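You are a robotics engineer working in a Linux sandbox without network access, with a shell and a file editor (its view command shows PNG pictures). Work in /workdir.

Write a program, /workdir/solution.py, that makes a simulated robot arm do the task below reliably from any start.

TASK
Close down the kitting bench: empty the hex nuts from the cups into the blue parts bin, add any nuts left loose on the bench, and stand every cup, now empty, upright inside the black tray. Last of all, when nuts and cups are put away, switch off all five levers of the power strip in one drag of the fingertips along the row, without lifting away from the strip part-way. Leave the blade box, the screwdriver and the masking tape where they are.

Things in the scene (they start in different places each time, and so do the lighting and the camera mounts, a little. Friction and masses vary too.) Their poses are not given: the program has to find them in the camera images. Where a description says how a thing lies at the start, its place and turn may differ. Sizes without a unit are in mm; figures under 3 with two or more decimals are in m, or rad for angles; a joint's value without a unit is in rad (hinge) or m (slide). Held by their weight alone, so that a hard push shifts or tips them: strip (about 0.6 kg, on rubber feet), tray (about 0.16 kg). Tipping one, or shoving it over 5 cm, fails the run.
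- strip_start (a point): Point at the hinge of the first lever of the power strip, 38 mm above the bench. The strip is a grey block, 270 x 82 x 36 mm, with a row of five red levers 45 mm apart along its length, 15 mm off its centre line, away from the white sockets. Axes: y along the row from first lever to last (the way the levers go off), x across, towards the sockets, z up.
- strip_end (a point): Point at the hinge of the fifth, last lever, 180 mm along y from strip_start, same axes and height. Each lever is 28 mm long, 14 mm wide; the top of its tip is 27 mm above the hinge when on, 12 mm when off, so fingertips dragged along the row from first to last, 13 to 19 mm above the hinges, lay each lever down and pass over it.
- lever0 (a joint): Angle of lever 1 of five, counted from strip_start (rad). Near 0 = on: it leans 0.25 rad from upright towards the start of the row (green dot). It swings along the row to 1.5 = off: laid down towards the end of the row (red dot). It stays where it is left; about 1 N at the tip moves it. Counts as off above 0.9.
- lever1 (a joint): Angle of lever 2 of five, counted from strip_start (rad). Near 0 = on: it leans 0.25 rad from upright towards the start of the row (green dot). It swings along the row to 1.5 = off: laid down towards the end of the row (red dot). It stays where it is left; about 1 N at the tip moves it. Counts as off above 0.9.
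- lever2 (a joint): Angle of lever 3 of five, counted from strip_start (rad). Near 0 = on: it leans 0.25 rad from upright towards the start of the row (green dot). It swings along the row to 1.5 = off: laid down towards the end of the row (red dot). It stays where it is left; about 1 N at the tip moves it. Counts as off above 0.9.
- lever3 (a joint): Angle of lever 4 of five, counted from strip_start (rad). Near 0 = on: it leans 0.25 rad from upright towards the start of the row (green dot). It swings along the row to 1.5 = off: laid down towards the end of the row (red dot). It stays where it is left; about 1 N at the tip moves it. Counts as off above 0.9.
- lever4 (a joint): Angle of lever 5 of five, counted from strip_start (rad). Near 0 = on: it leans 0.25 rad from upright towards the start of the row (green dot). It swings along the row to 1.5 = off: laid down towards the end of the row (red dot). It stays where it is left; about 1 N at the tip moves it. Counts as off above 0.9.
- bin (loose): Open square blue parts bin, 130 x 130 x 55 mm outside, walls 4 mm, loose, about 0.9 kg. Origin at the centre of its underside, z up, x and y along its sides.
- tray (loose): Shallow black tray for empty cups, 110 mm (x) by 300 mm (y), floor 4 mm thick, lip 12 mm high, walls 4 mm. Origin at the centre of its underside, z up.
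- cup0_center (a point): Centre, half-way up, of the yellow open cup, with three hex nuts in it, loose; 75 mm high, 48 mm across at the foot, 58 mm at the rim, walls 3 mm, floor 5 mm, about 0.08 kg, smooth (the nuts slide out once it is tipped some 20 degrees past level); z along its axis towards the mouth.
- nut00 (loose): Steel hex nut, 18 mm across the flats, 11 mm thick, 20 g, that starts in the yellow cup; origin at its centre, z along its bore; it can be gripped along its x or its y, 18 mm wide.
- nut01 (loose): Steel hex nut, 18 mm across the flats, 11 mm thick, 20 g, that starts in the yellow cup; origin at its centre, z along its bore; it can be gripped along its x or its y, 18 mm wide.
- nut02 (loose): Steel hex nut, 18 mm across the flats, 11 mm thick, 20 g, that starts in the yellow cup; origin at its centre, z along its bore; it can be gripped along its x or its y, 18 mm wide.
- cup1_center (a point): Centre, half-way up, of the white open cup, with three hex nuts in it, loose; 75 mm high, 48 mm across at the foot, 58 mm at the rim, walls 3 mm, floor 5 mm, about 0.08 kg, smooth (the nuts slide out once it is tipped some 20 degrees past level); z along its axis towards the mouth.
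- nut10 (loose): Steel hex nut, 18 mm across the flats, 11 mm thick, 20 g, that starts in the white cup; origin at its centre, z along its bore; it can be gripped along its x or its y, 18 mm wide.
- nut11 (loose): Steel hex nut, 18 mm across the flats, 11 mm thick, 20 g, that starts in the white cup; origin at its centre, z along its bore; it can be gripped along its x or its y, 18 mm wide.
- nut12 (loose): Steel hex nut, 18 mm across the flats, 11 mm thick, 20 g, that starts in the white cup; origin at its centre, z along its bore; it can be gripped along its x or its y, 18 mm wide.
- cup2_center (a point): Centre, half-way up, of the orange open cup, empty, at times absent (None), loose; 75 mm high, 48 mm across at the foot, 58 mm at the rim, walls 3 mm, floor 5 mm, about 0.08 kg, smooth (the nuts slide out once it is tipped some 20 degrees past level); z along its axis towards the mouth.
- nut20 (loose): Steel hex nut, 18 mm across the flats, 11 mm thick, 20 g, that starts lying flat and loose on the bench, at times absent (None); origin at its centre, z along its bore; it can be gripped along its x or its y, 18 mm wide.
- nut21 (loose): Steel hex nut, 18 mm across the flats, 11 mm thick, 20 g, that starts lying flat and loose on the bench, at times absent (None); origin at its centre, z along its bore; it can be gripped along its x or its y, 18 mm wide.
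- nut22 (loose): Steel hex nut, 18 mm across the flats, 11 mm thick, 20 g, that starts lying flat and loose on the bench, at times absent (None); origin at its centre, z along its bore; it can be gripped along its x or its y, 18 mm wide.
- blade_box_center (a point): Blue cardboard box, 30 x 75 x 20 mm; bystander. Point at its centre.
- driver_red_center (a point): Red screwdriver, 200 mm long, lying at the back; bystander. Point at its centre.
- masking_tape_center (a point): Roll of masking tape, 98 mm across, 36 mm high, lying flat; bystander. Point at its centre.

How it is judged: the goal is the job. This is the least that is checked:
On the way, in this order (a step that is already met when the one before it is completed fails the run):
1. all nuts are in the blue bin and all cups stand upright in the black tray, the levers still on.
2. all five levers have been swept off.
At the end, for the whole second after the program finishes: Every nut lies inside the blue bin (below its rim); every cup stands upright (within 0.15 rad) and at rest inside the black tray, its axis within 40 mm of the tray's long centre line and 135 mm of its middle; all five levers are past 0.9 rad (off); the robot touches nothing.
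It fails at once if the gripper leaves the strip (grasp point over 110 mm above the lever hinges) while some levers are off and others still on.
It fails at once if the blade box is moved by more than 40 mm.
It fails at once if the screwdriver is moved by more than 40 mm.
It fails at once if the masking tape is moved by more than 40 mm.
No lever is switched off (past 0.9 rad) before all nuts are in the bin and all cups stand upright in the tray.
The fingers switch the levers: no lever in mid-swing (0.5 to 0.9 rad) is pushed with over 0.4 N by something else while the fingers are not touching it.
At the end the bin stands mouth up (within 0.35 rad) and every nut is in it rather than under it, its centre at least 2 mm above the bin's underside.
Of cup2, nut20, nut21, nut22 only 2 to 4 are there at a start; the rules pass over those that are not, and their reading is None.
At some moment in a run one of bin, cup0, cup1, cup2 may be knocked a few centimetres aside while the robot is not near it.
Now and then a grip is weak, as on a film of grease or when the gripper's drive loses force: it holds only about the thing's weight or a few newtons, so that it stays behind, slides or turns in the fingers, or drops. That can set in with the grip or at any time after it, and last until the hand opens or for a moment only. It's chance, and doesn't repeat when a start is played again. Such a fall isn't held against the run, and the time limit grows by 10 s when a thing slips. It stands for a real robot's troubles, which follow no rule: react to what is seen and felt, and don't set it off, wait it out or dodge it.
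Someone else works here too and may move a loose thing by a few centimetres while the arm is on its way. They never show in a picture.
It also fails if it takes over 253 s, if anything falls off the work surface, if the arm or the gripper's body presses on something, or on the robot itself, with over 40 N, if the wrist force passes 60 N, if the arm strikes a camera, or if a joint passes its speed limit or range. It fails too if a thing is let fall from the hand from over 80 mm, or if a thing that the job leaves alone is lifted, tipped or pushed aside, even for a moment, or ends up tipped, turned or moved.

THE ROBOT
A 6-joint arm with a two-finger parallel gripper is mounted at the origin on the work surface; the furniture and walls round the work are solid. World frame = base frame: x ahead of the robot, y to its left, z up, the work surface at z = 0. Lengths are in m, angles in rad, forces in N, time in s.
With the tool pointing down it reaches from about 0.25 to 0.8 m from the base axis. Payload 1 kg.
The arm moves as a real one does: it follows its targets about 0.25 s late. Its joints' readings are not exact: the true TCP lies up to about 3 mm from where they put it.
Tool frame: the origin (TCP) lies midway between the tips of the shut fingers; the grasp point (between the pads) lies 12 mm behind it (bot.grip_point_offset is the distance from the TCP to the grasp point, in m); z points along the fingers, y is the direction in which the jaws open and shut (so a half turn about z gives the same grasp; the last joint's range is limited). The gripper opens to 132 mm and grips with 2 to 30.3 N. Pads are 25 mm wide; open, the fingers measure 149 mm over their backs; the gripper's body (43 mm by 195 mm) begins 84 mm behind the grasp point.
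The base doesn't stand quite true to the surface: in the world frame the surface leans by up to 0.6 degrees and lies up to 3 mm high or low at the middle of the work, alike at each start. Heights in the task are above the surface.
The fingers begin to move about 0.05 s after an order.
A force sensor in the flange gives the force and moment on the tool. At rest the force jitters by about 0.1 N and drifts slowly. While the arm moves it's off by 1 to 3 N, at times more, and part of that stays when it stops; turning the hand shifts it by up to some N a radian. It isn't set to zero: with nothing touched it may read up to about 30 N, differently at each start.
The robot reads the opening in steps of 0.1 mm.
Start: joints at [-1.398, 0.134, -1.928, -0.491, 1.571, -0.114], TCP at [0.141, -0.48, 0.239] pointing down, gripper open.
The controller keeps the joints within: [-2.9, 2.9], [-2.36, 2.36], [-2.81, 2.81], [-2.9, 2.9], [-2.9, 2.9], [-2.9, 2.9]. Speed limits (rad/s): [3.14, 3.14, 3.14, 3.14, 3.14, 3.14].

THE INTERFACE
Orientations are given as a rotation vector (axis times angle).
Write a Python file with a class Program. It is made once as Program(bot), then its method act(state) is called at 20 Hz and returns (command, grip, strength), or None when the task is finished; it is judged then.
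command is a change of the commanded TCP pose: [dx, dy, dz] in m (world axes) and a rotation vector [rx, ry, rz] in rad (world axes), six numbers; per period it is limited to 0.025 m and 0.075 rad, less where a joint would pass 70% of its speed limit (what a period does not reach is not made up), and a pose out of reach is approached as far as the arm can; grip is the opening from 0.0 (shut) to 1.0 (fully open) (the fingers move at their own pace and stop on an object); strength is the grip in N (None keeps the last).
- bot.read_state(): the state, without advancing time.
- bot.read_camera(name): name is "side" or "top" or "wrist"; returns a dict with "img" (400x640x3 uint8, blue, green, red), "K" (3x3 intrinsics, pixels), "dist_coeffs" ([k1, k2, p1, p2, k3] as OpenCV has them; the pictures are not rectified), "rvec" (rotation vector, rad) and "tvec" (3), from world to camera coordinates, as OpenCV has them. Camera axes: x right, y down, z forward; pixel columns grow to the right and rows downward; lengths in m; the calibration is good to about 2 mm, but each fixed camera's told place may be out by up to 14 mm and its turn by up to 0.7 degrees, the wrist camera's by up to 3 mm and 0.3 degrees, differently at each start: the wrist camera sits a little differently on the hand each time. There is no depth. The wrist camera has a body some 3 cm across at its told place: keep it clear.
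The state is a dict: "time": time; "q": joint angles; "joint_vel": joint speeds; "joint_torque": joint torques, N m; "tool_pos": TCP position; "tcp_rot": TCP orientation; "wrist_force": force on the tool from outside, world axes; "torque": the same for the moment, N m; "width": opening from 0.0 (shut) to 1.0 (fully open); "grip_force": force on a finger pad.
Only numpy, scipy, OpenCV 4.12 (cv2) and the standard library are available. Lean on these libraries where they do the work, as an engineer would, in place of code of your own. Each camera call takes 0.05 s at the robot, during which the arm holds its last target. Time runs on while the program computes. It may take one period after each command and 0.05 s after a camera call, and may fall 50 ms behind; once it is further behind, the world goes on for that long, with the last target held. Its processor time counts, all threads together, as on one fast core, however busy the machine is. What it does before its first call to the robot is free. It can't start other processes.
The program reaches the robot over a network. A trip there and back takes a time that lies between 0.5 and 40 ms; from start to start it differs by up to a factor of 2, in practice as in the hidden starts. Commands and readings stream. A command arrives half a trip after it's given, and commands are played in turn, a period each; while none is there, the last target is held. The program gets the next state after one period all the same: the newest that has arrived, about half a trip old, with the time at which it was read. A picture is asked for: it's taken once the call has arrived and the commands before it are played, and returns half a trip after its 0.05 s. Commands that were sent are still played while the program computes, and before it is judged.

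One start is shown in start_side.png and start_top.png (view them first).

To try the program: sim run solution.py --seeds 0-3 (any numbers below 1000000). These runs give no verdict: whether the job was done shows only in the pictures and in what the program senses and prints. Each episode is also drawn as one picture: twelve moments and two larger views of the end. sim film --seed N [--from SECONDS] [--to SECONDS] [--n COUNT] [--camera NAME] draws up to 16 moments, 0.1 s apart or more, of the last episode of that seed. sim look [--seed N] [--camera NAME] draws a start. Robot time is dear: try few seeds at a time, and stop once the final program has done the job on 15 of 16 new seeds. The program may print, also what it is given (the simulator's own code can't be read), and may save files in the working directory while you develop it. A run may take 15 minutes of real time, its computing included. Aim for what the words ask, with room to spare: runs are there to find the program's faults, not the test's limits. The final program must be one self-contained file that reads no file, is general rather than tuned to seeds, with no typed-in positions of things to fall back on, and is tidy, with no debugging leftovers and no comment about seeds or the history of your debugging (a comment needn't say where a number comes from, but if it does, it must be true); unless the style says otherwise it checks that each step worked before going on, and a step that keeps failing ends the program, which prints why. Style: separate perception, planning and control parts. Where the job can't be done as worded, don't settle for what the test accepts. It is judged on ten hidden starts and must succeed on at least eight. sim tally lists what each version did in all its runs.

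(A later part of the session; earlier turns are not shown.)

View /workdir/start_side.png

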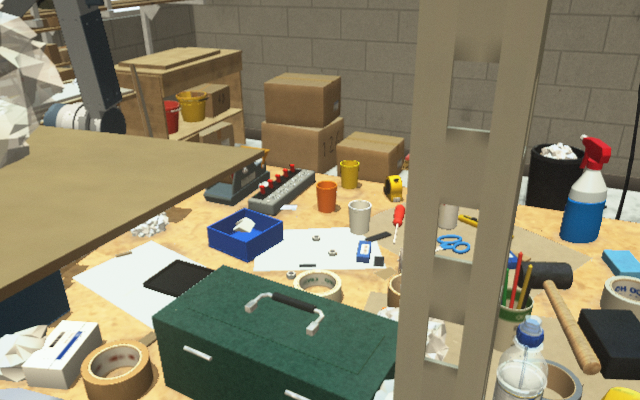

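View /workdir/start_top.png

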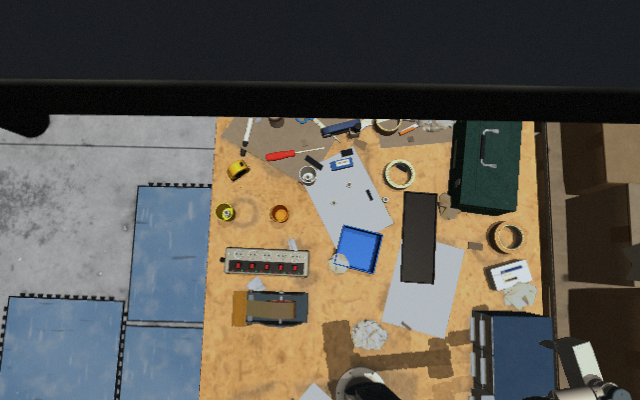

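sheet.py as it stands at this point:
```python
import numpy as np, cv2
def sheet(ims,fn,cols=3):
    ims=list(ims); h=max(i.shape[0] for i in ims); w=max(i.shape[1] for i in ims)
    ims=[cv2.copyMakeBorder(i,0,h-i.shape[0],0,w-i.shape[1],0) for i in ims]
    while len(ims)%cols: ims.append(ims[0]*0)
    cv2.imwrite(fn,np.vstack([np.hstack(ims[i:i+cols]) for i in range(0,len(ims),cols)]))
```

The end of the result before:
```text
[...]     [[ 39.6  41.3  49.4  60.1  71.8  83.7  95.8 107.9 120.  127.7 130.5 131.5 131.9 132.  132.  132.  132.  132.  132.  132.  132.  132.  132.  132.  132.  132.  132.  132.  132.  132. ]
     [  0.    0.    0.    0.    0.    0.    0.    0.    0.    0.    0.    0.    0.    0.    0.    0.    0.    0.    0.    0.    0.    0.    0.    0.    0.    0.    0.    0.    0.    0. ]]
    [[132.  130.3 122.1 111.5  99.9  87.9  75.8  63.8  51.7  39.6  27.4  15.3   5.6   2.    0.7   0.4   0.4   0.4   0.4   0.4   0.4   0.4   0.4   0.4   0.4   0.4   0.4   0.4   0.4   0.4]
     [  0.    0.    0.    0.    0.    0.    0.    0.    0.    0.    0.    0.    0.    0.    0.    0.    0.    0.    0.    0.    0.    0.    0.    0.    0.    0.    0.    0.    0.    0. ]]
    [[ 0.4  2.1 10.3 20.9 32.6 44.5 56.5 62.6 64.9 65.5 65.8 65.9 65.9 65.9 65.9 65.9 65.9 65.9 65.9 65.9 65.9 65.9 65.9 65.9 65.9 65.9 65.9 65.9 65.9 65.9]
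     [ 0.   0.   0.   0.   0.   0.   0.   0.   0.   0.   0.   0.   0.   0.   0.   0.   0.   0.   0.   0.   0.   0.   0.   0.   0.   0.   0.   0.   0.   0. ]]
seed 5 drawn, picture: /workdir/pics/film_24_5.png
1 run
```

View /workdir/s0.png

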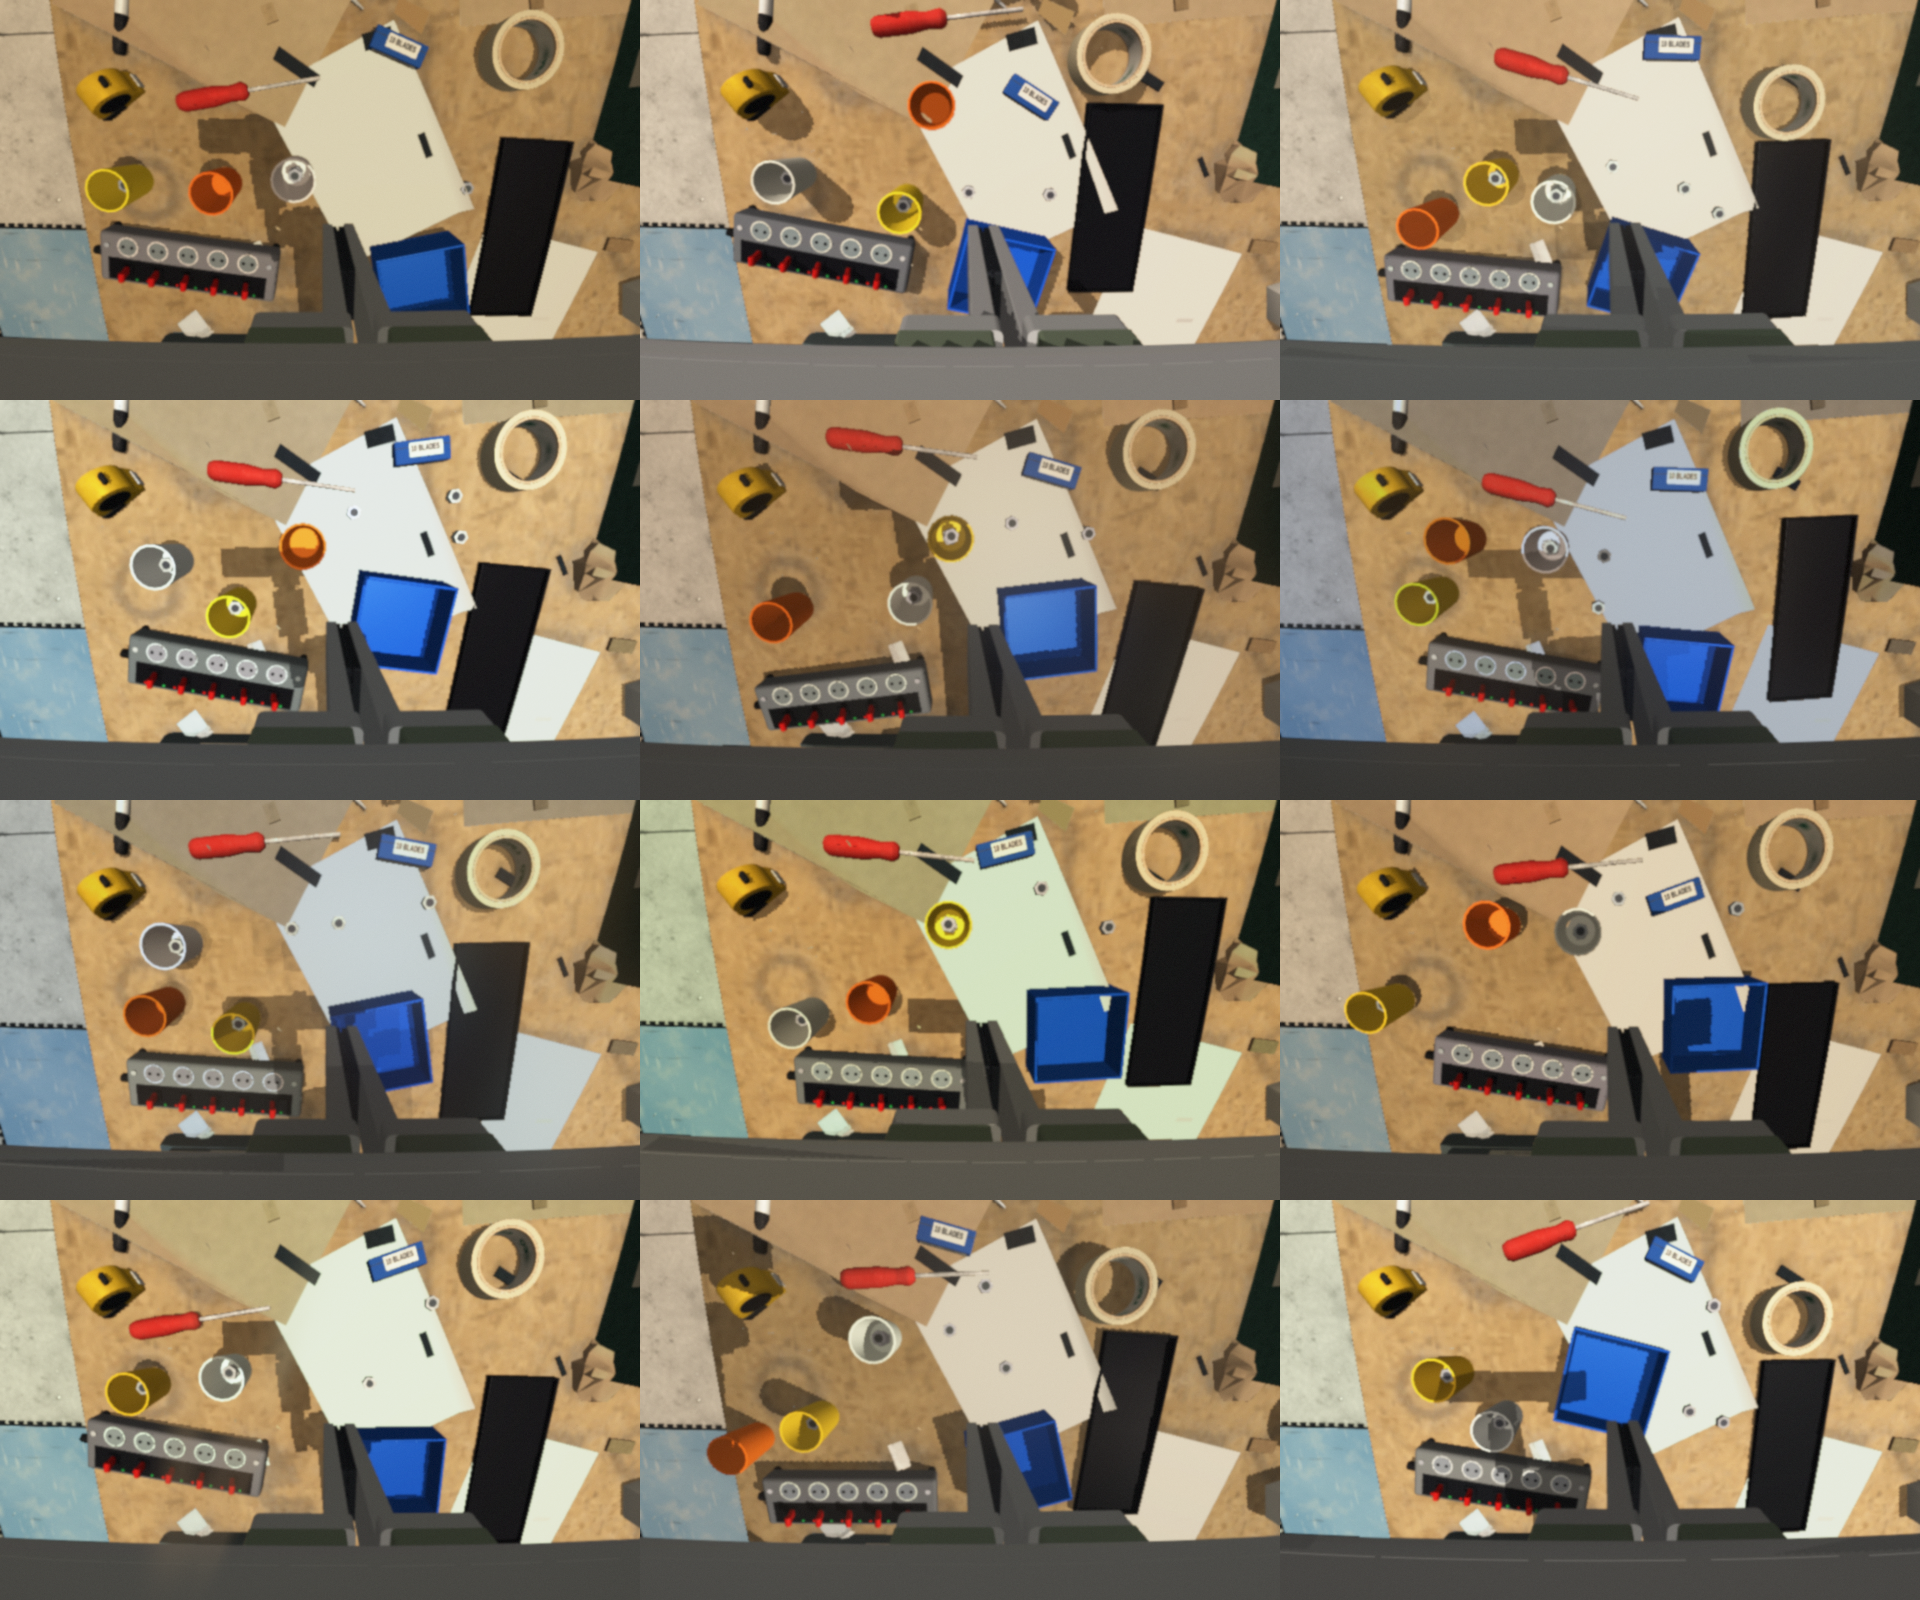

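```bash
cd /workdir; python3 -c "
import pickle,glob;from sheet import *
F=sorted(glob.glob('d/s*'))
I=[pickle.load(open(f,'rb'))[1][3]['img'] for f in F]
pts=[(0,467,188),(1,328,191),(1,409,194),(2,332,166),(2,405,188),(2,439,213),(3,354,112),(3,455,96),(4,372,122),(4,448,133),(5,324,155),(5,318,207),(6,291,128),(6,430,102),(7,401,88),(7,468,127),(8,338,98),(10,309,130),(10,345,86),(11,434,106),(0,293,180),(8,298,132),(4,311,138),(6,234,232)]
o=[cv2.resize(I[k][y-26:y+26,x-26:x+26],None,fx=4.5,fy=4.5,interpolation=cv2.INTER_CUBIC) for k,x,y in pts]
l,p=pickle.load(open('d/k1063.pkl','rb')); w=[c['img'] for c in p if c['name']=='wrist']
l,p=pickle.load(open('d/k1064.pkl','rb')); v=[c['img'] for c in p if c['name']=='wrist']
for im,x,y in ((w[4],203,130),(w[4],485,196),(w[5],434,41),(v[4],288,163),(v[2],534,123),(w[3],250,157)):
  o.append(cv2.resize(im[y-26:y+26,x-26:x+26],None,fx=4.5,fy=4.5,interpolation=cv2.INTER_CUBIC))
sheet(o,'s0.png',6)
for i in I: print(i[130,390],i[150,150],i[290,20],i[130,340])
"
```

View /workdir/s0.png

```text
[177 209 218] [ 85 135 170] [141 144 128] [177 208 218]
[204 225 230] [109 161 198] [168 161 141] [204 225 230]
[210 228 233] [112 156 189] [168 160 140] [209 227 233]
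[230 233 229] [ 95 103 104] [188 175 139] [230 233 229]
[180 204 215] [ 88 133 166] [143 140 126] [179 203 215]
[194 185 177] [ 20  57 111] [159 129 100] [193 184 176]
[210 209 199] [ 91 102 113] [172 149 119] [206 207 200]
[194 226 212] [103 158 198] [156 162 125] [195 226 213]
[181 211 225] [ 91 142 178] [144 148 132] [182 211 226]
[218 235 229] [111 165 200] [177 173 141] [218 235 229]
[186 208 218] [ 89 130 160] [150 148 129] [184 207 218]
[223 235 231] [122 173 209] [185 177 143] [225 235 231]
```

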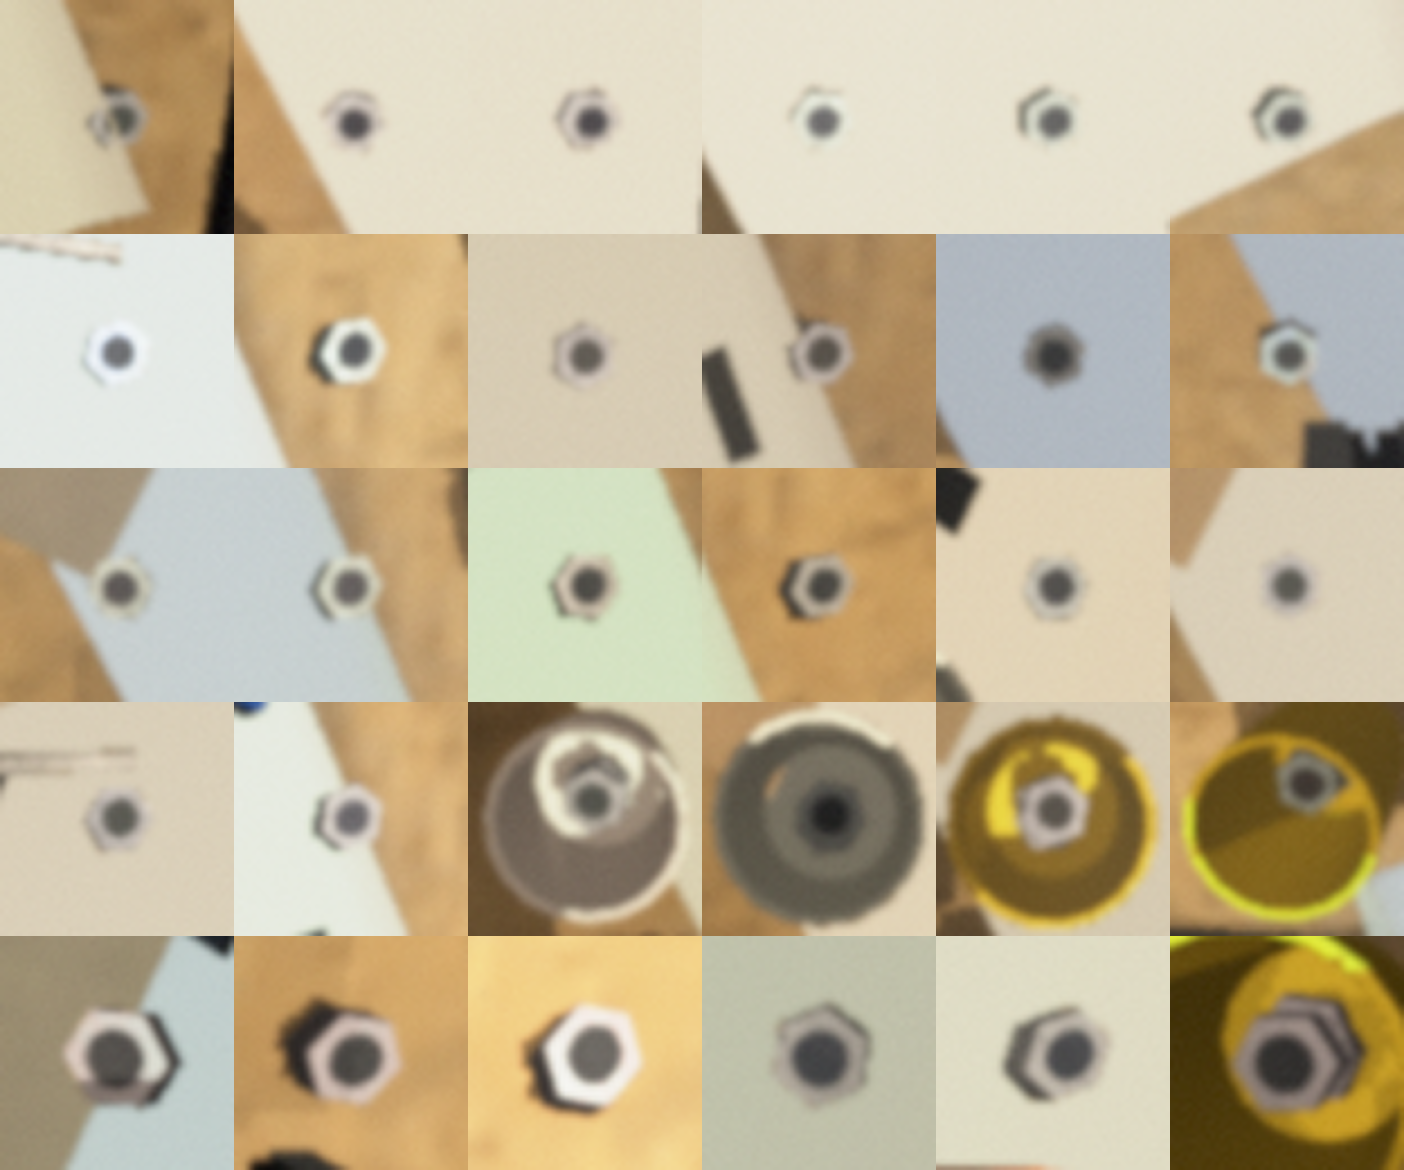

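```bash
cd /workdir; mkdir -p src; cat > src/a_model.py <<'E'
"""Close down the kitting bench.

Parts, in order: the models of robot and things, perception (wrist pictures to
poses), planning (poses to checked paths), control (paths to commands), and the
job that ties them together.  Lengths are in m, angles in rad, forces in N.
"""
from dataclasses import dataclass, field
from functools import cached_property

import cv2
import numpy as np
from scipy import ndimage
from scipy.spatial.transform import Rotation

cv2.setNumThreads(1)

# =============================================================================
# Models
# =============================================================================
PERIOD = 0.05
UP = np.array([0.0, 0.0, 1.0])
FULL_OPENING = 0.132
GRASP_DEPTH = 0.012                     # grasp point behind the TCP
CAMERA_IN_TOOL = np.array([0.066, -0.014, -0.156])
JOINT_LIMITS = np.array([2.9, 2.36, 2.81, 2.9, 2.9, 2.9])
SHOULDER_HEIGHT, UPPER_ARM, FOREARM = 0.25078, 0.36287, 0.33133
SIDE_OFFSET, WRIST_LINK, TOOL_LENGTH = 0.05676, 0.15616, 0.2156

WORK_X, WORK_Y = (0.30, 0.79), (-0.27, 0.52)    # the part of the bench that is worked on

CUP_HEIGHT, CUP_FOOT_RADIUS, CUP_RIM_RADIUS, CUP_WALL = 0.075, 0.024, 0.029, 0.003
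CUP_RADIUS = (CUP_FOOT_RADIUS + CUP_RIM_RADIUS) / 2
CUP_TAPER = (CUP_RIM_RADIUS - CUP_FOOT_RADIUS) / CUP_HEIGHT
NUT_FLATS, NUT_THICKNESS = 0.018, 0.011
BIN_SIZE, TRAY_SIZE = (0.130, 0.130, 0.055), (0.300, 0.110, 0.012)
STRIP_SIZE, BLADE_BOX_SIZE = (0.082, 0.270, 0.036), (0.030, 0.075, 0.020)
WALL = 0.004                            # walls and floors of bin and tray
HINGES = np.array([[-0.015, 0.045 * k, 0.038] for k in range(-2, 3)])   # strip frame
LEVER_LENGTH, LEVER_ON, LEVER_OFF = 0.028, -0.25, 1.25                  # angles from upright
TAPE_RADIUS, TAPE_HEIGHT = 0.049, 0.036


class Failure(Exception):
    """A step did not work."""


def unit(v):
    return v / np.maximum(np.linalg.norm(v, axis=-1, keepdims=True), 1e-9)


def heading(yaw):
    """Level unit vectors at the given yaws."""
    return np.stack([np.cos(yaw), np.sin(yaw), np.zeros_like(yaw)], -1)


def turn(axis, angle):
    """Rotation matrices about the coordinate axis 0, 1 or 2."""
    angle = np.asarray(angle, float)
    vectors = angle.reshape(-1, 1) * np.eye(3)[axis]
    return Rotation.from_rotvec(vectors).as_matrix().reshape(angle.shape + (3, 3))


def pose(position, rotation=np.eye(3)):
    """4 x 4 transforms; the arguments broadcast."""
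    position = np.asarray(position, float)
    out = np.zeros(np.broadcast_shapes(position.shape[:-1], rotation.shape[:-2]) + (4, 4))
    out[..., :3, :3], out[..., :3, 3], out[..., 3, 3] = rotation, position, 1.0
    return out


def apply(transform, points):
    """Points (M, 3) carried by transforms (..., 4, 4): shape (..., M, 3)."""
    return points @ np.swapaxes(transform[..., :3, :3], -1, -2) + transform[..., None, :3, 3]


def pointing_down(yaw, pitch=0.0):
    """Tool orientation with the camera's side towards yaw; pitch < 0 swings the fingers that way."""
    return turn(2, yaw) @ turn(1, pitch) @ turn(0, np.pi)


def grid(*axes):
    """Every combination of the axes' values, one per row."""
    return np.stack(np.meshgrid(*axes, indexing="ij"), -1).reshape(-1, len(axes))


@dataclass
class Box:
    """A box-shaped thing standing on the bench."""
    xy: np.ndarray
    yaw: float
    size: tuple

    @property
    def frame(self):
        return pose([*self.xy, 0.0], turn(2, self.yaw))

    def local(self, point):
        return turn(2, -self.yaw) @ (np.asarray(point) - [*self.xy, 0.0])

    def covers(self, point, margin=0.0):
        return bool(np.all(np.abs(self.local(point)[:2]) < np.array(self.size[:2]) / 2 + margin))


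@dataclass
class Cup:
    colour: str
    centre: np.ndarray
    axis: np.ndarray
    score: float = 0.0

    @property
    def upright(self):
        return self.axis[2] > np.cos(0.12)

    @property
    def frame(self):
        side = unit(np.cross(self.axis, [0.6, 0.8, 0.0]) + [1e-6, 0.0, 0.0])
        return pose(self.centre, np.stack([side, np.cross(self.axis, side), self.axis], 1))


@dataclass
class Nut:
    centre: np.ndarray
    score: float
    yaw: float = 0.0        # a direction in which it can be gripped


@dataclass
class Scene:
    """What is known of the bench."""
    bin: Box = None
    tray: Box = None
    strip: Box = None
    bystanders: list = field(default_factory=list)
    cups: dict = field(default_factory=dict)
    nuts: list = field(default_factory=list)


E
cat > src/b_perc.py <<'E'
# =============================================================================
# Perception: models of the things are fitted to wrist pictures
# =============================================================================
def ramp(value, low, high):
    return np.clip((value - low) / (high - low), 0.0, 1.0)


def paper_white(shot):
    """Colour of the brightest neutral surface, which tells the colour of the light."""
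    pixels = shot["img"][::4, ::4].reshape(-1, 3).astype(np.float32)
    level = pixels.min(1)
    return np.median(pixels[level >= np.quantile(level, 0.96)], axis=0)


class View:
    """One undistorted, white-balanced wrist picture; what the hand hides is NaN."""

    COLOURS = {
        "blue": lambda r, g, b: ramp((b - r) / (b + r + 0.03), 0.3, 0.45),
        "red": lambda r, g, b: ramp(np.maximum(g, b) / r, 0.42, 0.3) * ramp(r, 0.12, 0.2),
        "yellow": lambda r, g, b: ramp(b / g, 0.5, 0.38) * ramp(g / r, 0.6, 0.68),
        "orange": lambda r, g, b: ramp(b / r, 0.3, 0.22) * ramp(np.abs(g / r - 0.45), 0.22, 0.16),
        "white": lambda r, g, b: ramp(np.abs(b / r - 1.0), 0.38, 0.26) * ramp(g, 0.16, 0.24),
        "grey": lambda r, g, b: ramp(np.abs(b - r) / (b + r + 0.1), 0.2, 0.12) * ramp(g, 0.9, 0.75),
        "black": lambda r, g, b: (ramp(g, 0.42, 0.32) * ramp(np.abs(b - r), 0.14, 0.08)
                                  * ramp(g - r, 0.07, 0.04)),
    }

    def __init__(self, shot, tool, opening, white):
        self.K = np.array(shot["K"], float)
        rotation = cv2.Rodrigues(np.array(shot["rvec"], float))[0]
        self.eye = -rotation.T @ np.array(shot["tvec"], float)
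        self.projection = (self.K @ rotation).astype(np.float32)
        flat = cv2.undistort(shot["img"], self.K, np.array(shot["dist_coeffs"], float))
        self.image = (flat + np.float32(2.0)) / white
        hidden = np.zeros(flat.shape[:2], np.uint8)
        for outline in self._hand_outlines(opening):
            corners = np.stack(self.project(apply(tool, outline)), -1)
            cv2.fillConvexPoly(hidden, cv2.convexHull(corners.astype(np.int32)), 1)
        self.hidden = cv2.dilate(hidden, np.ones((7, 7), np.uint8)) > 0
        self._layers = {}

    @staticmethod
    def _hand_outlines(opening):
        yield grid([0.0, 0.025], [-0.1, 0.1], [-0.094, -0.12])
        for side in (-1, 1):
            def block(depth, thickness, heights):
                return grid([-depth, depth], side * (opening / 2 + np.array([-0.002, thickness])), heights)
            yield np.vstack([block(0.014, 0.008, [0.002]), block(0.016, 0.015, [-0.09])])
            yield block(0.019, 0.038, [-0.082, -0.1])

    def project(self, points):
        """Pixel columns and rows of world points."""
        rays = (points.reshape(-1, 3) - self.eye).astype(np.float32) @ self.projection.T
        depth = np.maximum(rays[:, 2], np.float32(0.01))
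        return (rays[:, 0] / depth).reshape(points.shape[:-1]), (rays[:, 1] / depth).reshape(points.shape[:-1])

    def layer(self, name):
        """The picture, its brightness, a colour's likelihood, or the edges at a blur (in pixels)."""
        if name not in self._layers:
            if name == "image":
                values = self.image.copy()
            elif name == "brightness":
                values = self.image.mean(2)
            elif name in self.COLOURS:
                values = self.COLOURS[name](*cv2.split(self.image)[::-1])
            else:
                values = cv2.GaussianBlur(self._structure, (0, 0), name) * np.float32(max(name, 1.0))
            values[self.hidden] = np.nan
            self._layers[name] = values
        return self._layers[name]

    @cached_property
    def _structure(self):
        """Colour structure tensor; strong edges are levelled so that faint ones count as well."""
        root = np.sqrt(self.image)
        dx, dy = (cv2.Scharr(root, -1, k, 1 - k, scale=1 / 32) for k in (1, 0))
        channels = np.ones((1, 3), np.float32)
        xx, xy, yy = (cv2.transform(a * b, channels) for a, b in ((dx, dx), (dx, dy), (dy, dy)))
        strength = np.sqrt(xx + yy)
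        scale = 1.0 / ((strength + 0.04) * (strength + 0.01))
        return cv2.merge([xx * scale, xy * scale, yy * scale])

    def read(self, name, columns, rows):
        return cv2.remap(self.layer(name), columns, rows, cv2.INTER_LINEAR,
                         borderMode=cv2.BORDER_CONSTANT, borderValue=(np.nan,) * 4)

    def sample(self, name, points):
        """A layer's values at world points (N, M, 3)."""
        return self.read(name, *self.project(points))

    def edges(self, points, steps, blur):
        """How well short world segments lie along edges, and their lengths in pixels."""
        u, v = self.project(points)
        u_next, v_next = self.project(points + steps)
        du, dv = u_next - u, v_next - v
        length = np.hypot(du, dv) + 1e-6
        du, dv = du / length, dv / length
        tensor = self.read(blur, u, v)
        across = (tensor[..., 0] - tensor[..., 2]) * (dv * dv - du * du) - 4 * tensor[..., 1] * du * dv
        return np.clip(across, -0.2, 1.0), length


def pooled(evidence, weights=None, doubt=0.15):
    """Mean over the views' samples (a list of (N, M)); unseen ones count a little against."""
    evidence = np.concatenate(evidence, 1)
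    weights = np.ones_like(evidence) if weights is None else np.concatenate(weights, 1)
    seen = np.isfinite(evidence)
    total = (np.where(seen, evidence, 0.0) * weights).sum(1)
    return total / np.maximum((weights * np.where(seen, 1.0, doubt)).sum(1), 1e-6)


def evaluate(score, guesses):
    return np.concatenate([score(guesses[k:k + 1000]) for k in range(0, len(guesses), 1000)])


def climb(score, start, spread, rounds=6, count=100):
    """Shrinking random search; returns the best parameters and their score."""
    random = np.random.default_rng(0)
    best, spread = np.array(start, float), np.array(spread, float)
    for _ in range(rounds):
        guesses = best + spread * random.standard_normal((count, len(best)))
        guesses[0] = best
        values = score(guesses)
        best, spread = guesses[values.argmax()], spread * 0.65
    return best, float(values.max())


def peaks(guesses, values, count, apart):
    """The best few guesses whose first two parameters (x, y) lie apart."""
    found, values = [], values.copy()
    while len(found) < count and np.isfinite(values).any():
        found.append(guesses[values.argmax()])
        values[np.linalg.norm(guesses[:, :2] - found[-1][:2], axis=1) < apart] = -np.inf
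    return found


def search_area(step, near=None, reach=0.06):
    """Places to try: the whole work area, or the surroundings of a point."""
    if near is None:
        return grid(np.arange(*WORK_X, step), np.arange(*WORK_Y, step))
    return near[:2] + grid(*[np.arange(-reach, reach + step / 2, step)] * 2)


def with_colour(views, places, height, colour, spread=0.0):
    """The places that show a colour at a height."""
    offsets = np.vstack([np.zeros(3), spread * heading(np.arange(4) * np.pi / 2)])
    points = np.c_[places, np.full(len(places), height)][:, None] + offsets
    return places[pooled([view.sample(colour, points) for view in views], doubt=0.01) > 0.45]


# ---- boxes: bin, tray, strip, blade box -------------------------------------
def box_score(views, guesses, size, colour, band):
    """Colour just inside a box's silhouette minus just outside, for guesses (x, y, yaw)."""
    normals = np.repeat(heading(np.arange(4) * np.pi / 2), 8, axis=0)
    along = np.cross(UP, normals) * np.tile(np.linspace(-0.88, 0.88, 8), 4)[:, None]
    rotation = np.swapaxes(turn(2, guesses[:, 2]), 1, 2)
    outline = ((normals + along) * np.array(size) / 2) @ rotation
    outline[..., :2] += guesses[:, None, :2]
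    outward = normals @ rotation
    evidence = []
    for view in views:
        faces_away = ((view.eye - outline) * outward).sum(-1) < 0
        edge = outline + UP * size[2] * faces_away[..., None]
        evidence.append(view.sample(colour, edge - band * outward) - view.sample(colour, edge + band * outward))
    return pooled(evidence)


def fit_box(views, size, colour, guesses):
    band = min(0.012, min(size[:2]) / 5)
    coarse = evaluate(lambda g: box_score(views, g, size, colour, band), guesses)
    best, _ = climb(lambda g: box_score(views, g, size, colour, 0.005), guesses[coarse.argmax()],
                    [0.006, 0.006, 0.08], rounds=3)
    best, score = climb(lambda g: box_score(views, g, size, colour, 0.002), best, [0.002, 0.002, 0.03], rounds=4)
    return Box(best[:2], best[2], size), score


def with_yaws(places, yaws):
    return np.c_[np.repeat(places, len(yaws), 0), np.tile(yaws, len(places))]


def find_bin(views, near=None):
    places = with_colour(views, search_area(0.012, near, 0.07), 0.03, "blue", 0.04)
    if len(places):
        box, score = fit_box(views, BIN_SIZE, "blue", with_yaws(places, np.arange(0, np.pi / 2, np.pi / 16)))
        if score > 0.35:
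            return box
    return None


def find_tray(views, known=None):
    if known is None:
        places = with_colour(views, search_area(0.012), 0.004, "black", 0.03)
        yaws = np.arange(-np.pi / 2, np.pi / 2, np.pi / 24)
    else:
        places, yaws = search_area(0.01, known.xy, 0.04), known.yaw + np.linspace(-0.2, 0.2, 5)
    if len(places):
        box, score = fit_box(views, TRAY_SIZE, "black", with_yaws(places, yaws))
        if score > 0.35:
            return box
    return None


def lever_tips(angle, share=0.85):
    return HINGES + share * LEVER_LENGTH * np.array([0.0, np.sin(angle), np.cos(angle)])


def strip_points(guesses, points):
    return apply(pose(np.c_[guesses[:, :2], np.zeros(len(guesses))], turn(2, guesses[:, 2])), points)


def find_strip(views, known=None):
    """The grey block that carries five red levers, still on, off its centre line."""
    tips = lever_tips(LEVER_ON)
    gaps = np.vstack([tips + [0.016, 0.0, 0.0], tips - [0.016, 0.0, 0.0]])

    def score(guesses, band):
        red, beside = (pooled([v.sample("red", strip_points(guesses, p)) for v in views]) for p in (tips, gaps))
        return (red - beside + box_score(views, guesses, STRIP_SIZE, "grey", band)) / 2

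    places = with_colour(views, search_area(0.005, None if known is None else known.xy), tips[2, 2], "red")
    guesses = with_yaws(places, np.arange(-np.pi, np.pi, np.pi / 45))
    if not len(guesses):
        return None
    guesses[:, :2] -= turn(2, guesses[:, 2])[:, :2] @ tips[2]
    redness = evaluate(lambda g: pooled([v.sample("red", strip_points(g, tips)) for v in views]), guesses)
    guesses = guesses[np.argsort(-redness)[:300]]
    best, _ = climb(lambda g: score(g, 0.006), guesses[score(guesses, 0.008).argmax()], [0.004, 0.004, 0.04], 3)
    best, value = climb(lambda g: score(g, 0.003), best, [0.002, 0.002, 0.02], 4)
    return Box(best[:2], best[2], STRIP_SIZE) if value > 0.4 else None


def levers_off(view, strip):
    """For each lever, whether it is seen lying towards the end of the row."""
    def redness(angle):
        points = np.stack([lever_tips(angle, share) for share in (0.65, 0.8, 0.95)], 1)
        return np.nan_to_num(view.sample("red", apply(strip.frame, points))).mean(1)
    return redness(LEVER_OFF - 0.15) > np.maximum(redness(LEVER_ON), 0.3)


# ---- bystanders -------------------------------------------------------------
def find_bystanders(views, parts_bin):
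    """Boxes round the blade box, the screwdriver and the masking tape, as far as they are in sight."""
    found = []
    places = grid(np.arange(WORK_X[0], WORK_X[1] + 0.04, 0.006), np.arange(*WORK_Y, 0.006))

    blue = with_colour(views, places, 0.02, "blue")
    blue = blue[np.linalg.norm(blue - parts_bin.xy, axis=1) > 0.11]
    if len(blue):
        around = np.unique(np.round(np.vstack([blue + d for d in grid(*[[-0.008, 0.008]] * 2)]) / 0.008), axis=0)
        box, score = fit_box(views, BLADE_BOX_SIZE, "blue", with_yaws(around * 0.008, np.arange(12) * np.pi / 12))
        if score > 0.25:
            found.append(box)

    red = np.zeros(len(places), bool)
    red[pooled([v.sample("red", np.c_[places, np.full(len(places), 0.014)][:, None]) for v in views]) > 0.5] = True
    labels, count = ndimage.label(red.reshape(len(np.unique(places[:, 0])), -1))
    if count:
        handle = places[labels.ravel() == np.bincount(labels.ravel())[1:].argmax() + 1]
        if len(handle) > 25:
            middle = handle.mean(0)
            axis = np.linalg.svd(handle - middle, full_matrices=False)[2][0]
            if np.sum(((handle - middle) @ axis) ** 3) < 0:     # the handle thins towards the shaft
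                axis = -axis
            yaw = np.arctan2(axis[1], axis[0])
            found += [Box(middle, yaw, (0.11, 0.03, 0.03)), Box(middle + 0.1 * axis, yaw, (0.11, 0.014, 0.018))]

    ring = heading(np.arange(32) * np.pi / 16)

    def tape_score(guesses, blur):
        points = np.c_[guesses, np.full(len(guesses), TAPE_HEIGHT)][:, None] + TAPE_RADIUS * ring
        return pooled([v.edges(points, 0.004 * np.cross(UP, ring) + 0 * points, blur)[0] for v in views])

    start = places[evaluate(lambda g: tape_score(g, 2.0), places).argmax()]
    best, score = climb(lambda g: tape_score(g, 1.0), start, [0.003, 0.003], 3)
    if score > 0.25:
        long, short = 2 * TAPE_RADIUS * np.cos(np.pi / 12), 2 * TAPE_RADIUS * np.sin(np.pi / 12)
        found += [Box(best, k * np.pi / 6, (long, short, TAPE_HEIGHT)) for k in range(6)]
    return found


# ---- cups -------------------------------------------------------------------
def cup_score(views, centres, axes, colour, blur):
    """How well cups at the given poses match the pictures, by their contours and their colour."""
    centres, axes = centres[:, None].astype(np.float32), axes[:, None].astype(np.float32)
    angles = ((np.arange(20, dtype=np.float32) + 0.5) * np.pi / 10 - np.pi)[:, None]
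    half, step = CUP_HEIGHT / 2, np.pi / 10
    heights = np.linspace(-0.8, 0.8, 5, dtype=np.float32)[:, None] * half
    edges, weights, colours = [], [], []
    for view in views:
        sight = view.eye.astype(np.float32) - centres
        above = (sight * axes).sum(-1, keepdims=True)
        towards = sight - above * axes
        distance = np.linalg.norm(towards, axis=-1, keepdims=True) + 1e-6
        towards = towards / distance
        across = np.cross(axes, towards)
        horizon = np.arccos(np.clip((CUP_RADIUS + CUP_TAPER * above) / distance, -1, 1))
        radial = np.cos(angles) * towards + np.sin(angles) * across
        tangent = np.cos(angles) * across - np.sin(angles) * towards
        near_side = np.abs(angles) < horizon
        contours = [(centres + height * axes + radius * radial, radius * step * tangent, visible)
                    for height, radius, visible in (
                        (half, CUP_RIM_RADIUS, near_side | (above > half)),
                        (half, CUP_RIM_RADIUS - CUP_WALL, (above > half) & (angles < 4)),
                        (-half, CUP_FOOT_RADIUS, near_side | (above < -half)))]
        for side in (-1, 1):
            outward = np.cos(horizon) * towards + side * np.sin(horizon) * across
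            line = axes + CUP_TAPER * outward
            contours.append((centres + CUP_RADIUS * outward + heights * line,
                             (0.4 * half + 0 * heights) * line, (horizon > 0.2) & (heights < 1)))
        points, steps, visible = (np.concatenate(part, 1) for part in zip(*contours))
        evidence, length = view.edges(points, steps, blur)
        edges.append(evidence)
        weights.append(length * visible[..., 0])
        inner = radial[:, ::2]
        colours.append(view.sample(colour, np.concatenate(
            [centres + half * axes + 0.023 * inner, centres - 0.6 * half * axes + 0.02 * inner], 1)))
    return pooled(edges, weights) * ramp(pooled(colours, doubt=0.02), 0.15, 0.75)


CUP_SEEN = 0.27     # least score of a cup that is really there


def find_upright_cup(views, colour, near=None, floor=0.0):
    def score(guesses, blur):
        centres = np.c_[guesses, np.full(len(guesses), floor + CUP_HEIGHT / 2)]
        return cup_score(views, centres, np.tile(UP, (len(guesses), 1)), colour, blur)

    places = with_colour(views, search_area(0.005, near), CUP_HEIGHT, colour, 0.018)
    if not len(places):
        return None
    fits = [climb(lambda g: score(g, 0.8), start, [0.002, 0.002], 4, 40)
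            for start in peaks(places, evaluate(lambda g: score(g, 2.0), places), 3, 0.012)]
    best, value = max(fits, key=lambda fit: fit[1])
    return Cup(colour, np.r_[best, floor + CUP_HEIGHT / 2], UP, value)


def refit_cup(views, cup, shift=0.004, tilt=0.1):
    """Fit position and axis freely, starting from an estimate."""
    def axes(guesses):
        return unit(cup.axis + guesses[:, 3:] @ cup.frame[:3, :2].T)

    best = np.r_[cup.centre, 0.0, 0.0]
    for blur, scale in ((2.0, 1.0), (0.8, 0.4)):
        best, value = climb(lambda g: cup_score(views, g[:, :3], axes(g), cup.colour, blur),
                            best, scale * np.array([shift] * 3 + [tilt] * 2), 5, 120)
    return Cup(cup.colour, best[:3], axes(best[None])[0], value)


def find_fallen_cup(views, colour, near=None, reach=0.06):
    """The best fit of a cup that lies on its side, leans on something or stands on its rim."""
    places = with_colour(views, search_area(0.008, near, reach), 0.032, colour, 0.012)
    if not len(places):
        return None
    rests = [(CUP_RADIUS + 0.002, CUP_TAPER, yaw) for yaw in np.arange(20) * np.pi / 10]
    rests.append((CUP_HEIGHT / 2, -np.pi / 2, 0.0))
    if len(places) < 300:
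        rests += [(height, rise, yaw) for height, rise in ((0.04, 0.6), (0.04, -0.5), (0.058, 0.0), (0.042, 1.2))
                  for yaw in np.arange(12) * np.pi / 6]
    rests = np.array([[height, *(np.cos(rise) * heading(yaw) + np.sin(rise) * UP)] for height, rise, yaw in rests])
    guesses = np.c_[np.repeat(places, len(rests), 0), np.tile(rests, (len(places), 1))]
    values = evaluate(lambda g: cup_score(views, g[:, :3], g[:, 3:], colour, 3.0), guesses)
    starts = [start for sign in (1, -1)
              for start in peaks(guesses, np.where(sign * (guesses[:, 3:] @ guesses[values.argmax(), 3:]) > 0,
                                                   values, -np.inf), 3, 0.007)]
    return max((refit_cup(views, Cup(colour, g[:3], g[3:]), 0.005, 0.2) for g in starts), key=lambda c: c.score)


def find_held_cup(view, tool, expected):
    """The cup between the fingers, which can only have slid along the pads or turned about them."""
    def placed(guesses):
        centres = expected.centre + guesses[:, :3] @ tool[:3, :3].T
        return centres, Rotation.from_rotvec(guesses[:, 3:] * tool[:3, 1]).apply(expected.axis)

    def score(guesses, blur):
        return cup_score([view], *placed(guesses), expected.colour, blur)

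    slides = np.linspace(-0.018, 0.018, 9)
    guesses = grid(slides, [0.0], slides, np.linspace(-1.2, 1.2, 17))
    starts = [np.zeros(4), guesses[evaluate(lambda g: score(g, 5.0), guesses).argmax()]]
    fits = []
    for best in starts:
        for blur, scale in ((3.0, 1.0), (1.0, 0.4)):
            best, value = climb(lambda g: score(g, blur), best, scale * np.array([0.003, 0.002, 0.003, 0.08]), 5)
        fits.append((value, best))
    value, best = max(fits, key=lambda fit: fit[0])
    centres, axes = placed(best[None])
    return Cup(expected.colour, centres[0], axes[0], value)


# ---- nuts -------------------------------------------------------------------
def nut_score(view, places, floor=0.0):
    """Contrast of a dark neutral bore against the brighter steel all round it."""
    around = heading(np.arange(12) * np.pi / 6)
    offsets = np.vstack([0.0032 * around, 0.0072 * around])
    image = view.sample("image", np.c_[places, np.full(len(places), floor + NUT_THICKNESS)][:, None] + offsets)
    level = image.mean(2)
    contrast = np.sort(np.minimum(np.log(level[:, 12:] / level[:, :12]), 0.8), axis=1)
    mean = image.mean(1)
    neutral = ramp(np.ptp(mean, axis=1) / mean.max(1), 0.42, 0.3)
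    return np.nan_to_num((contrast[:, 1:4].mean(1) + contrast.mean(1)) / 2 * neutral)


def find_nuts(view, near=None, reach=0.06, least=0.2):
    """Nuts lying flat, best first."""
    places = search_area(0.002, near, reach)
    points = np.c_[places, np.full(len(places), NUT_THICKNESS)].reshape(len(np.unique(places[:, 0])), -1, 3)
    level = np.nan_to_num(view.sample("brightness", points), nan=0.01)
    dark = cv2.blur(level, (3, 3)) < 0.85 * cv2.blur(level, (9, 9))
    places = places[dark.ravel()]
    if not len(places):
        return []
    values = evaluate(lambda g: nut_score(view, g), places)
    nuts = []
    for start in peaks(places, np.where(values > 0.7 * least, values, -np.inf), 25, 0.012):
        best, value = climb(lambda g: nut_score(view, g), start, [0.001, 0.001], 2, 30)
        if value > least:
            nuts.append(Nut(np.r_[best, NUT_THICKNESS / 2], value))
    return sorted(nuts, key=lambda nut: -nut.score)


def nut_yaw(view, nut):
    """Direction across a pair of flats, from the hexagon's outline."""
    yaws = np.arange(0, np.pi / 3, np.pi / 60)
    normals = np.repeat(heading(yaws[:, None] + np.arange(6) * np.pi / 3), 3, axis=1)
    along = np.cross(UP, normals)
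    points = (nut.centre + UP * NUT_THICKNESS / 2 + normals * NUT_FLATS / 2
              + along * np.tile([-0.003, 0.0, 0.003], 6)[:, None])
    return yaws[pooled([view.edges(points, 0.001 * along, 0.8)[0]]).argmax()]


E
cat > tp.py <<'E'
import pickle,glob,time,sys
exec(open('src/a_model.py').read()+open('src/b_perc.py').read())
from sheet import sheet
np.set_printoptions(precision=3,suppress=True,linewidth=200)
def mk(c,white):
    st=c['st']; return View(c,pose(st['tool_pos'],Rotation.from_rotvec(st['tcp_rot']).as_matrix()),st['width']*.132,white)
def poly(im,v,P,col):
    uv=np.stack(v.project(P),-1); cv2.polylines(im,[(uv*16).astype(np.int32)],True,col,1,cv2.LINE_AA,4)
def drawbox(im,v,b,col=(0,255,0)):
    s=np.array(b.size); poly(im,v,apply(b.frame,np.array([[1,1,2],[1,-1,2],[-1,-1,2],[-1,1,2]])*s/2),col)
def drawcup(im,v,c):
    r=heading(np.arange(24)*np.pi/12)
    poly(im,v,apply(c.frame,r*.029+UP*.0375),(255,0,255)); poly(im,v,apply(c.frame,r*.024-UP*.0375),(255,255,0))
def base(v):
    im=np.clip(v.image*220,0,255).astype(np.uint8); im[v.hidden]=im[v.hidden]//2+60; return im
if __name__=='__main__':
  ims=[]
  for f in sorted(glob.glob('d/s*')):
    P=[c for c in pickle.load(open(f,'rb'))[1] if c['name']=='wrist']
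    T=[time.process_time()]
    def t(): T.append(time.process_time())
    w=paper_white(P[1]); V=[mk(c,w) for c in P]; t()
    b=find_bin(V);t(); tr=find_tray(V);t(); s=find_strip(V);t(); by=find_bystanders(V,b);t()
    C=[find_upright_cup(V,c) for c in ('yellow','white','orange')];t()
    N=[find_nuts(v) for v in V];t()
    print(f,np.diff(T),[c and round(c.score,2) for c in C],box_score(V,np.r_[b.xy,b.yaw][None],b.size,'blue',.002),box_score(V,np.r_[tr.xy,tr.yaw][None],tr.size,'black',.002),s and box_score(V,np.r_[s.xy,s.yaw][None],s.size,'grey',.003))
    for n in N: print('    ',[(*(k.centre[:2]*1000).astype(int).tolist(),round(k.score,2)) for k in n if not s.covers(k.centre,.01)])
    v=V[1]; im=base(v)
    for x in [b,tr,s]+by:
        if x: drawbox(im,v,x)
    for c in C:
        if c: drawcup(im,v,c)
    for n in sum(N,[]): poly(im,v,n.centre+UP*.005+heading(np.arange(8)*np.pi/4)*.014,(0,0,255))
    ims.append(im)
  sheet(ims,'s0.png')
E
OMP_NUM_THREADS=1 python3 tp.py
```

View /workdir/s0.png

```text
d/s1187.pkl [0.041 0.047 0.145 0.093 0.405 0.493 0.17 ] [0.44, 0.47, 0.52] [0.628] [0.561] [0.551]
     [(718, 142, 0.71), (644, -14, 0.68), (623, -25, 0.67), (735, -117, 0.58), (730, -128, 0.56), (633, -237, 0.54), (787, 42, 0.53), (587, -235, 0.52), (572, -235, 0.5), (779, 73, 0.47), (522, -232, 0.46), (470, -229, 0.46), (732, 145, 0.46), (633, -20, 0.44), (569, -86, 0.43), (507, -232, 0.43), (552, -234, 0.42), (534, -233, 0.41), (450, -229, 0.4), (588, 190, 0.4), (490, -232, 0.4), (616, -236, 0.36), (600, -236, 0.34), (616, -132, 0.33)]
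     [(469, 494, 0.8), (505, 518, 0.71), (643, -8, 0.68), (620, -19, 0.68), (716, 147, 0.59), (586, 175, 0.56), (728, 147, 0.51), (438, -223, 0.5), (631, -126, 0.5), (766, 403, 0.49), (630, -232, 0.49), (618, -125, 0.48), (406, -221, 0.48), (550, -122, 0.47), (539, -228, 0.46), (496, -226, 0.45), (579, -123, 0.45), (763, 74, 0.45), (572, -229, 0.44), (499, -121, 0.43), (565, -123, 0.43), (775, 73, 0.42), (481, -226, 0.41), (515, -121, 0.41)]
     [(640, -2, 0.66), (620, -11, 0.65), (714, 519, 0.58), (571, 416, 0.56), (585, 160, 0.54), (712, 153, 0.5), (726, 151, 0.48), (467, 483, 0.47), (482, -114, 0.47), (495, -116, 0.38), (775, 416, 0.36), (788, 405, 0.35), (757, 408, 0.32), (566, -81, 0.31), (783, 64, 0.29), (514, -113, 0.28), (756, 196, 0.27), (760, 76, 0.27), (739, 23, 0.26)]
d/s1190.pkl [0.027 0.04  0.14  0.08  0.211 0.307 0.189] [0.51, 0.47, 0.55] [0.519] [0.621] [0.476]
     [(642, -19, 0.7), (621, -30, 0.68), (610, -49, 0.66), (560, 1, 0.62), (564, 123, 0.6), (604, -50, 0.56), (612, -229, 0.53), (594, -239, 0.5), (650, -48, 0.41), (783, -34, 0.39), (690, -48, 0.38), (402, -46, 0.37), (689, -147, 0.37), (583, -48, 0.33), (718, -145, 0.33), (535, -47, 0.32), (685, 37, 0.32), (693, 50, 0.31), (665, -48, 0.31), (550, -48, 0.3), (689, -93, 0.3), (499, -48, 0.3), (471, -47, 0.29)]
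     [(497, 500, 0.79), (583, 395, 0.71), (641, -14, 0.68), (621, -24, 0.67), (540, 224, 0.66), (561, 124, 0.66), (606, -44, 0.64), (507, 513, 0.64), (558, 2, 0.61), (610, -222, 0.55), (763, 399, 0.55), (590, -234, 0.54), (622, -42, 0.49), (687, -145, 0.45), (412, 295, 0.38), (690, 4, 0.36), (663, -148, 0.32), (637, -147, 0.31)]
     [(580, 380, 0.75), (626, -40, 0.7), (538, 208, 0.68), (640, -9, 0.67), (559, 124, 0.67), (616, -19, 0.65), (612, -39, 0.65), (555, 2, 0.64), (714, 515, 0.59), (493, 492, 0.58), (599, -39, 0.52), (399, -143, 0.47), (701, 78, 0.45), (755, 406, 0.44), (663, -37, 0.42), (685, 1, 0.42), (683, -36, 0.42), (787, 400, 0.41), (722, 142, 0.41), (401, -36, 0.4), (626, -14, 0.4), (563, -37, 0.39), (493, -35, 0.35)]
d/s1191.pkl [0.023 0.04  0.144 0.068 0.263 0.417 0.182] [0.47, 0.47, 0.45] [0.488] [0.561] None
Traceback (most recent call last):
  File "/workdir/tp.py", line 27, in <module>
    for n in N: print('    ',[(*(k.centre[:2]*1000).astype(int).tolist(),round(k.score,2)) for k in n if not s.covers(k.centre,.01)])
                                                                                                             ^^^^^^^^
AttributeError: 'NoneType' object has no attribute 'covers'
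```

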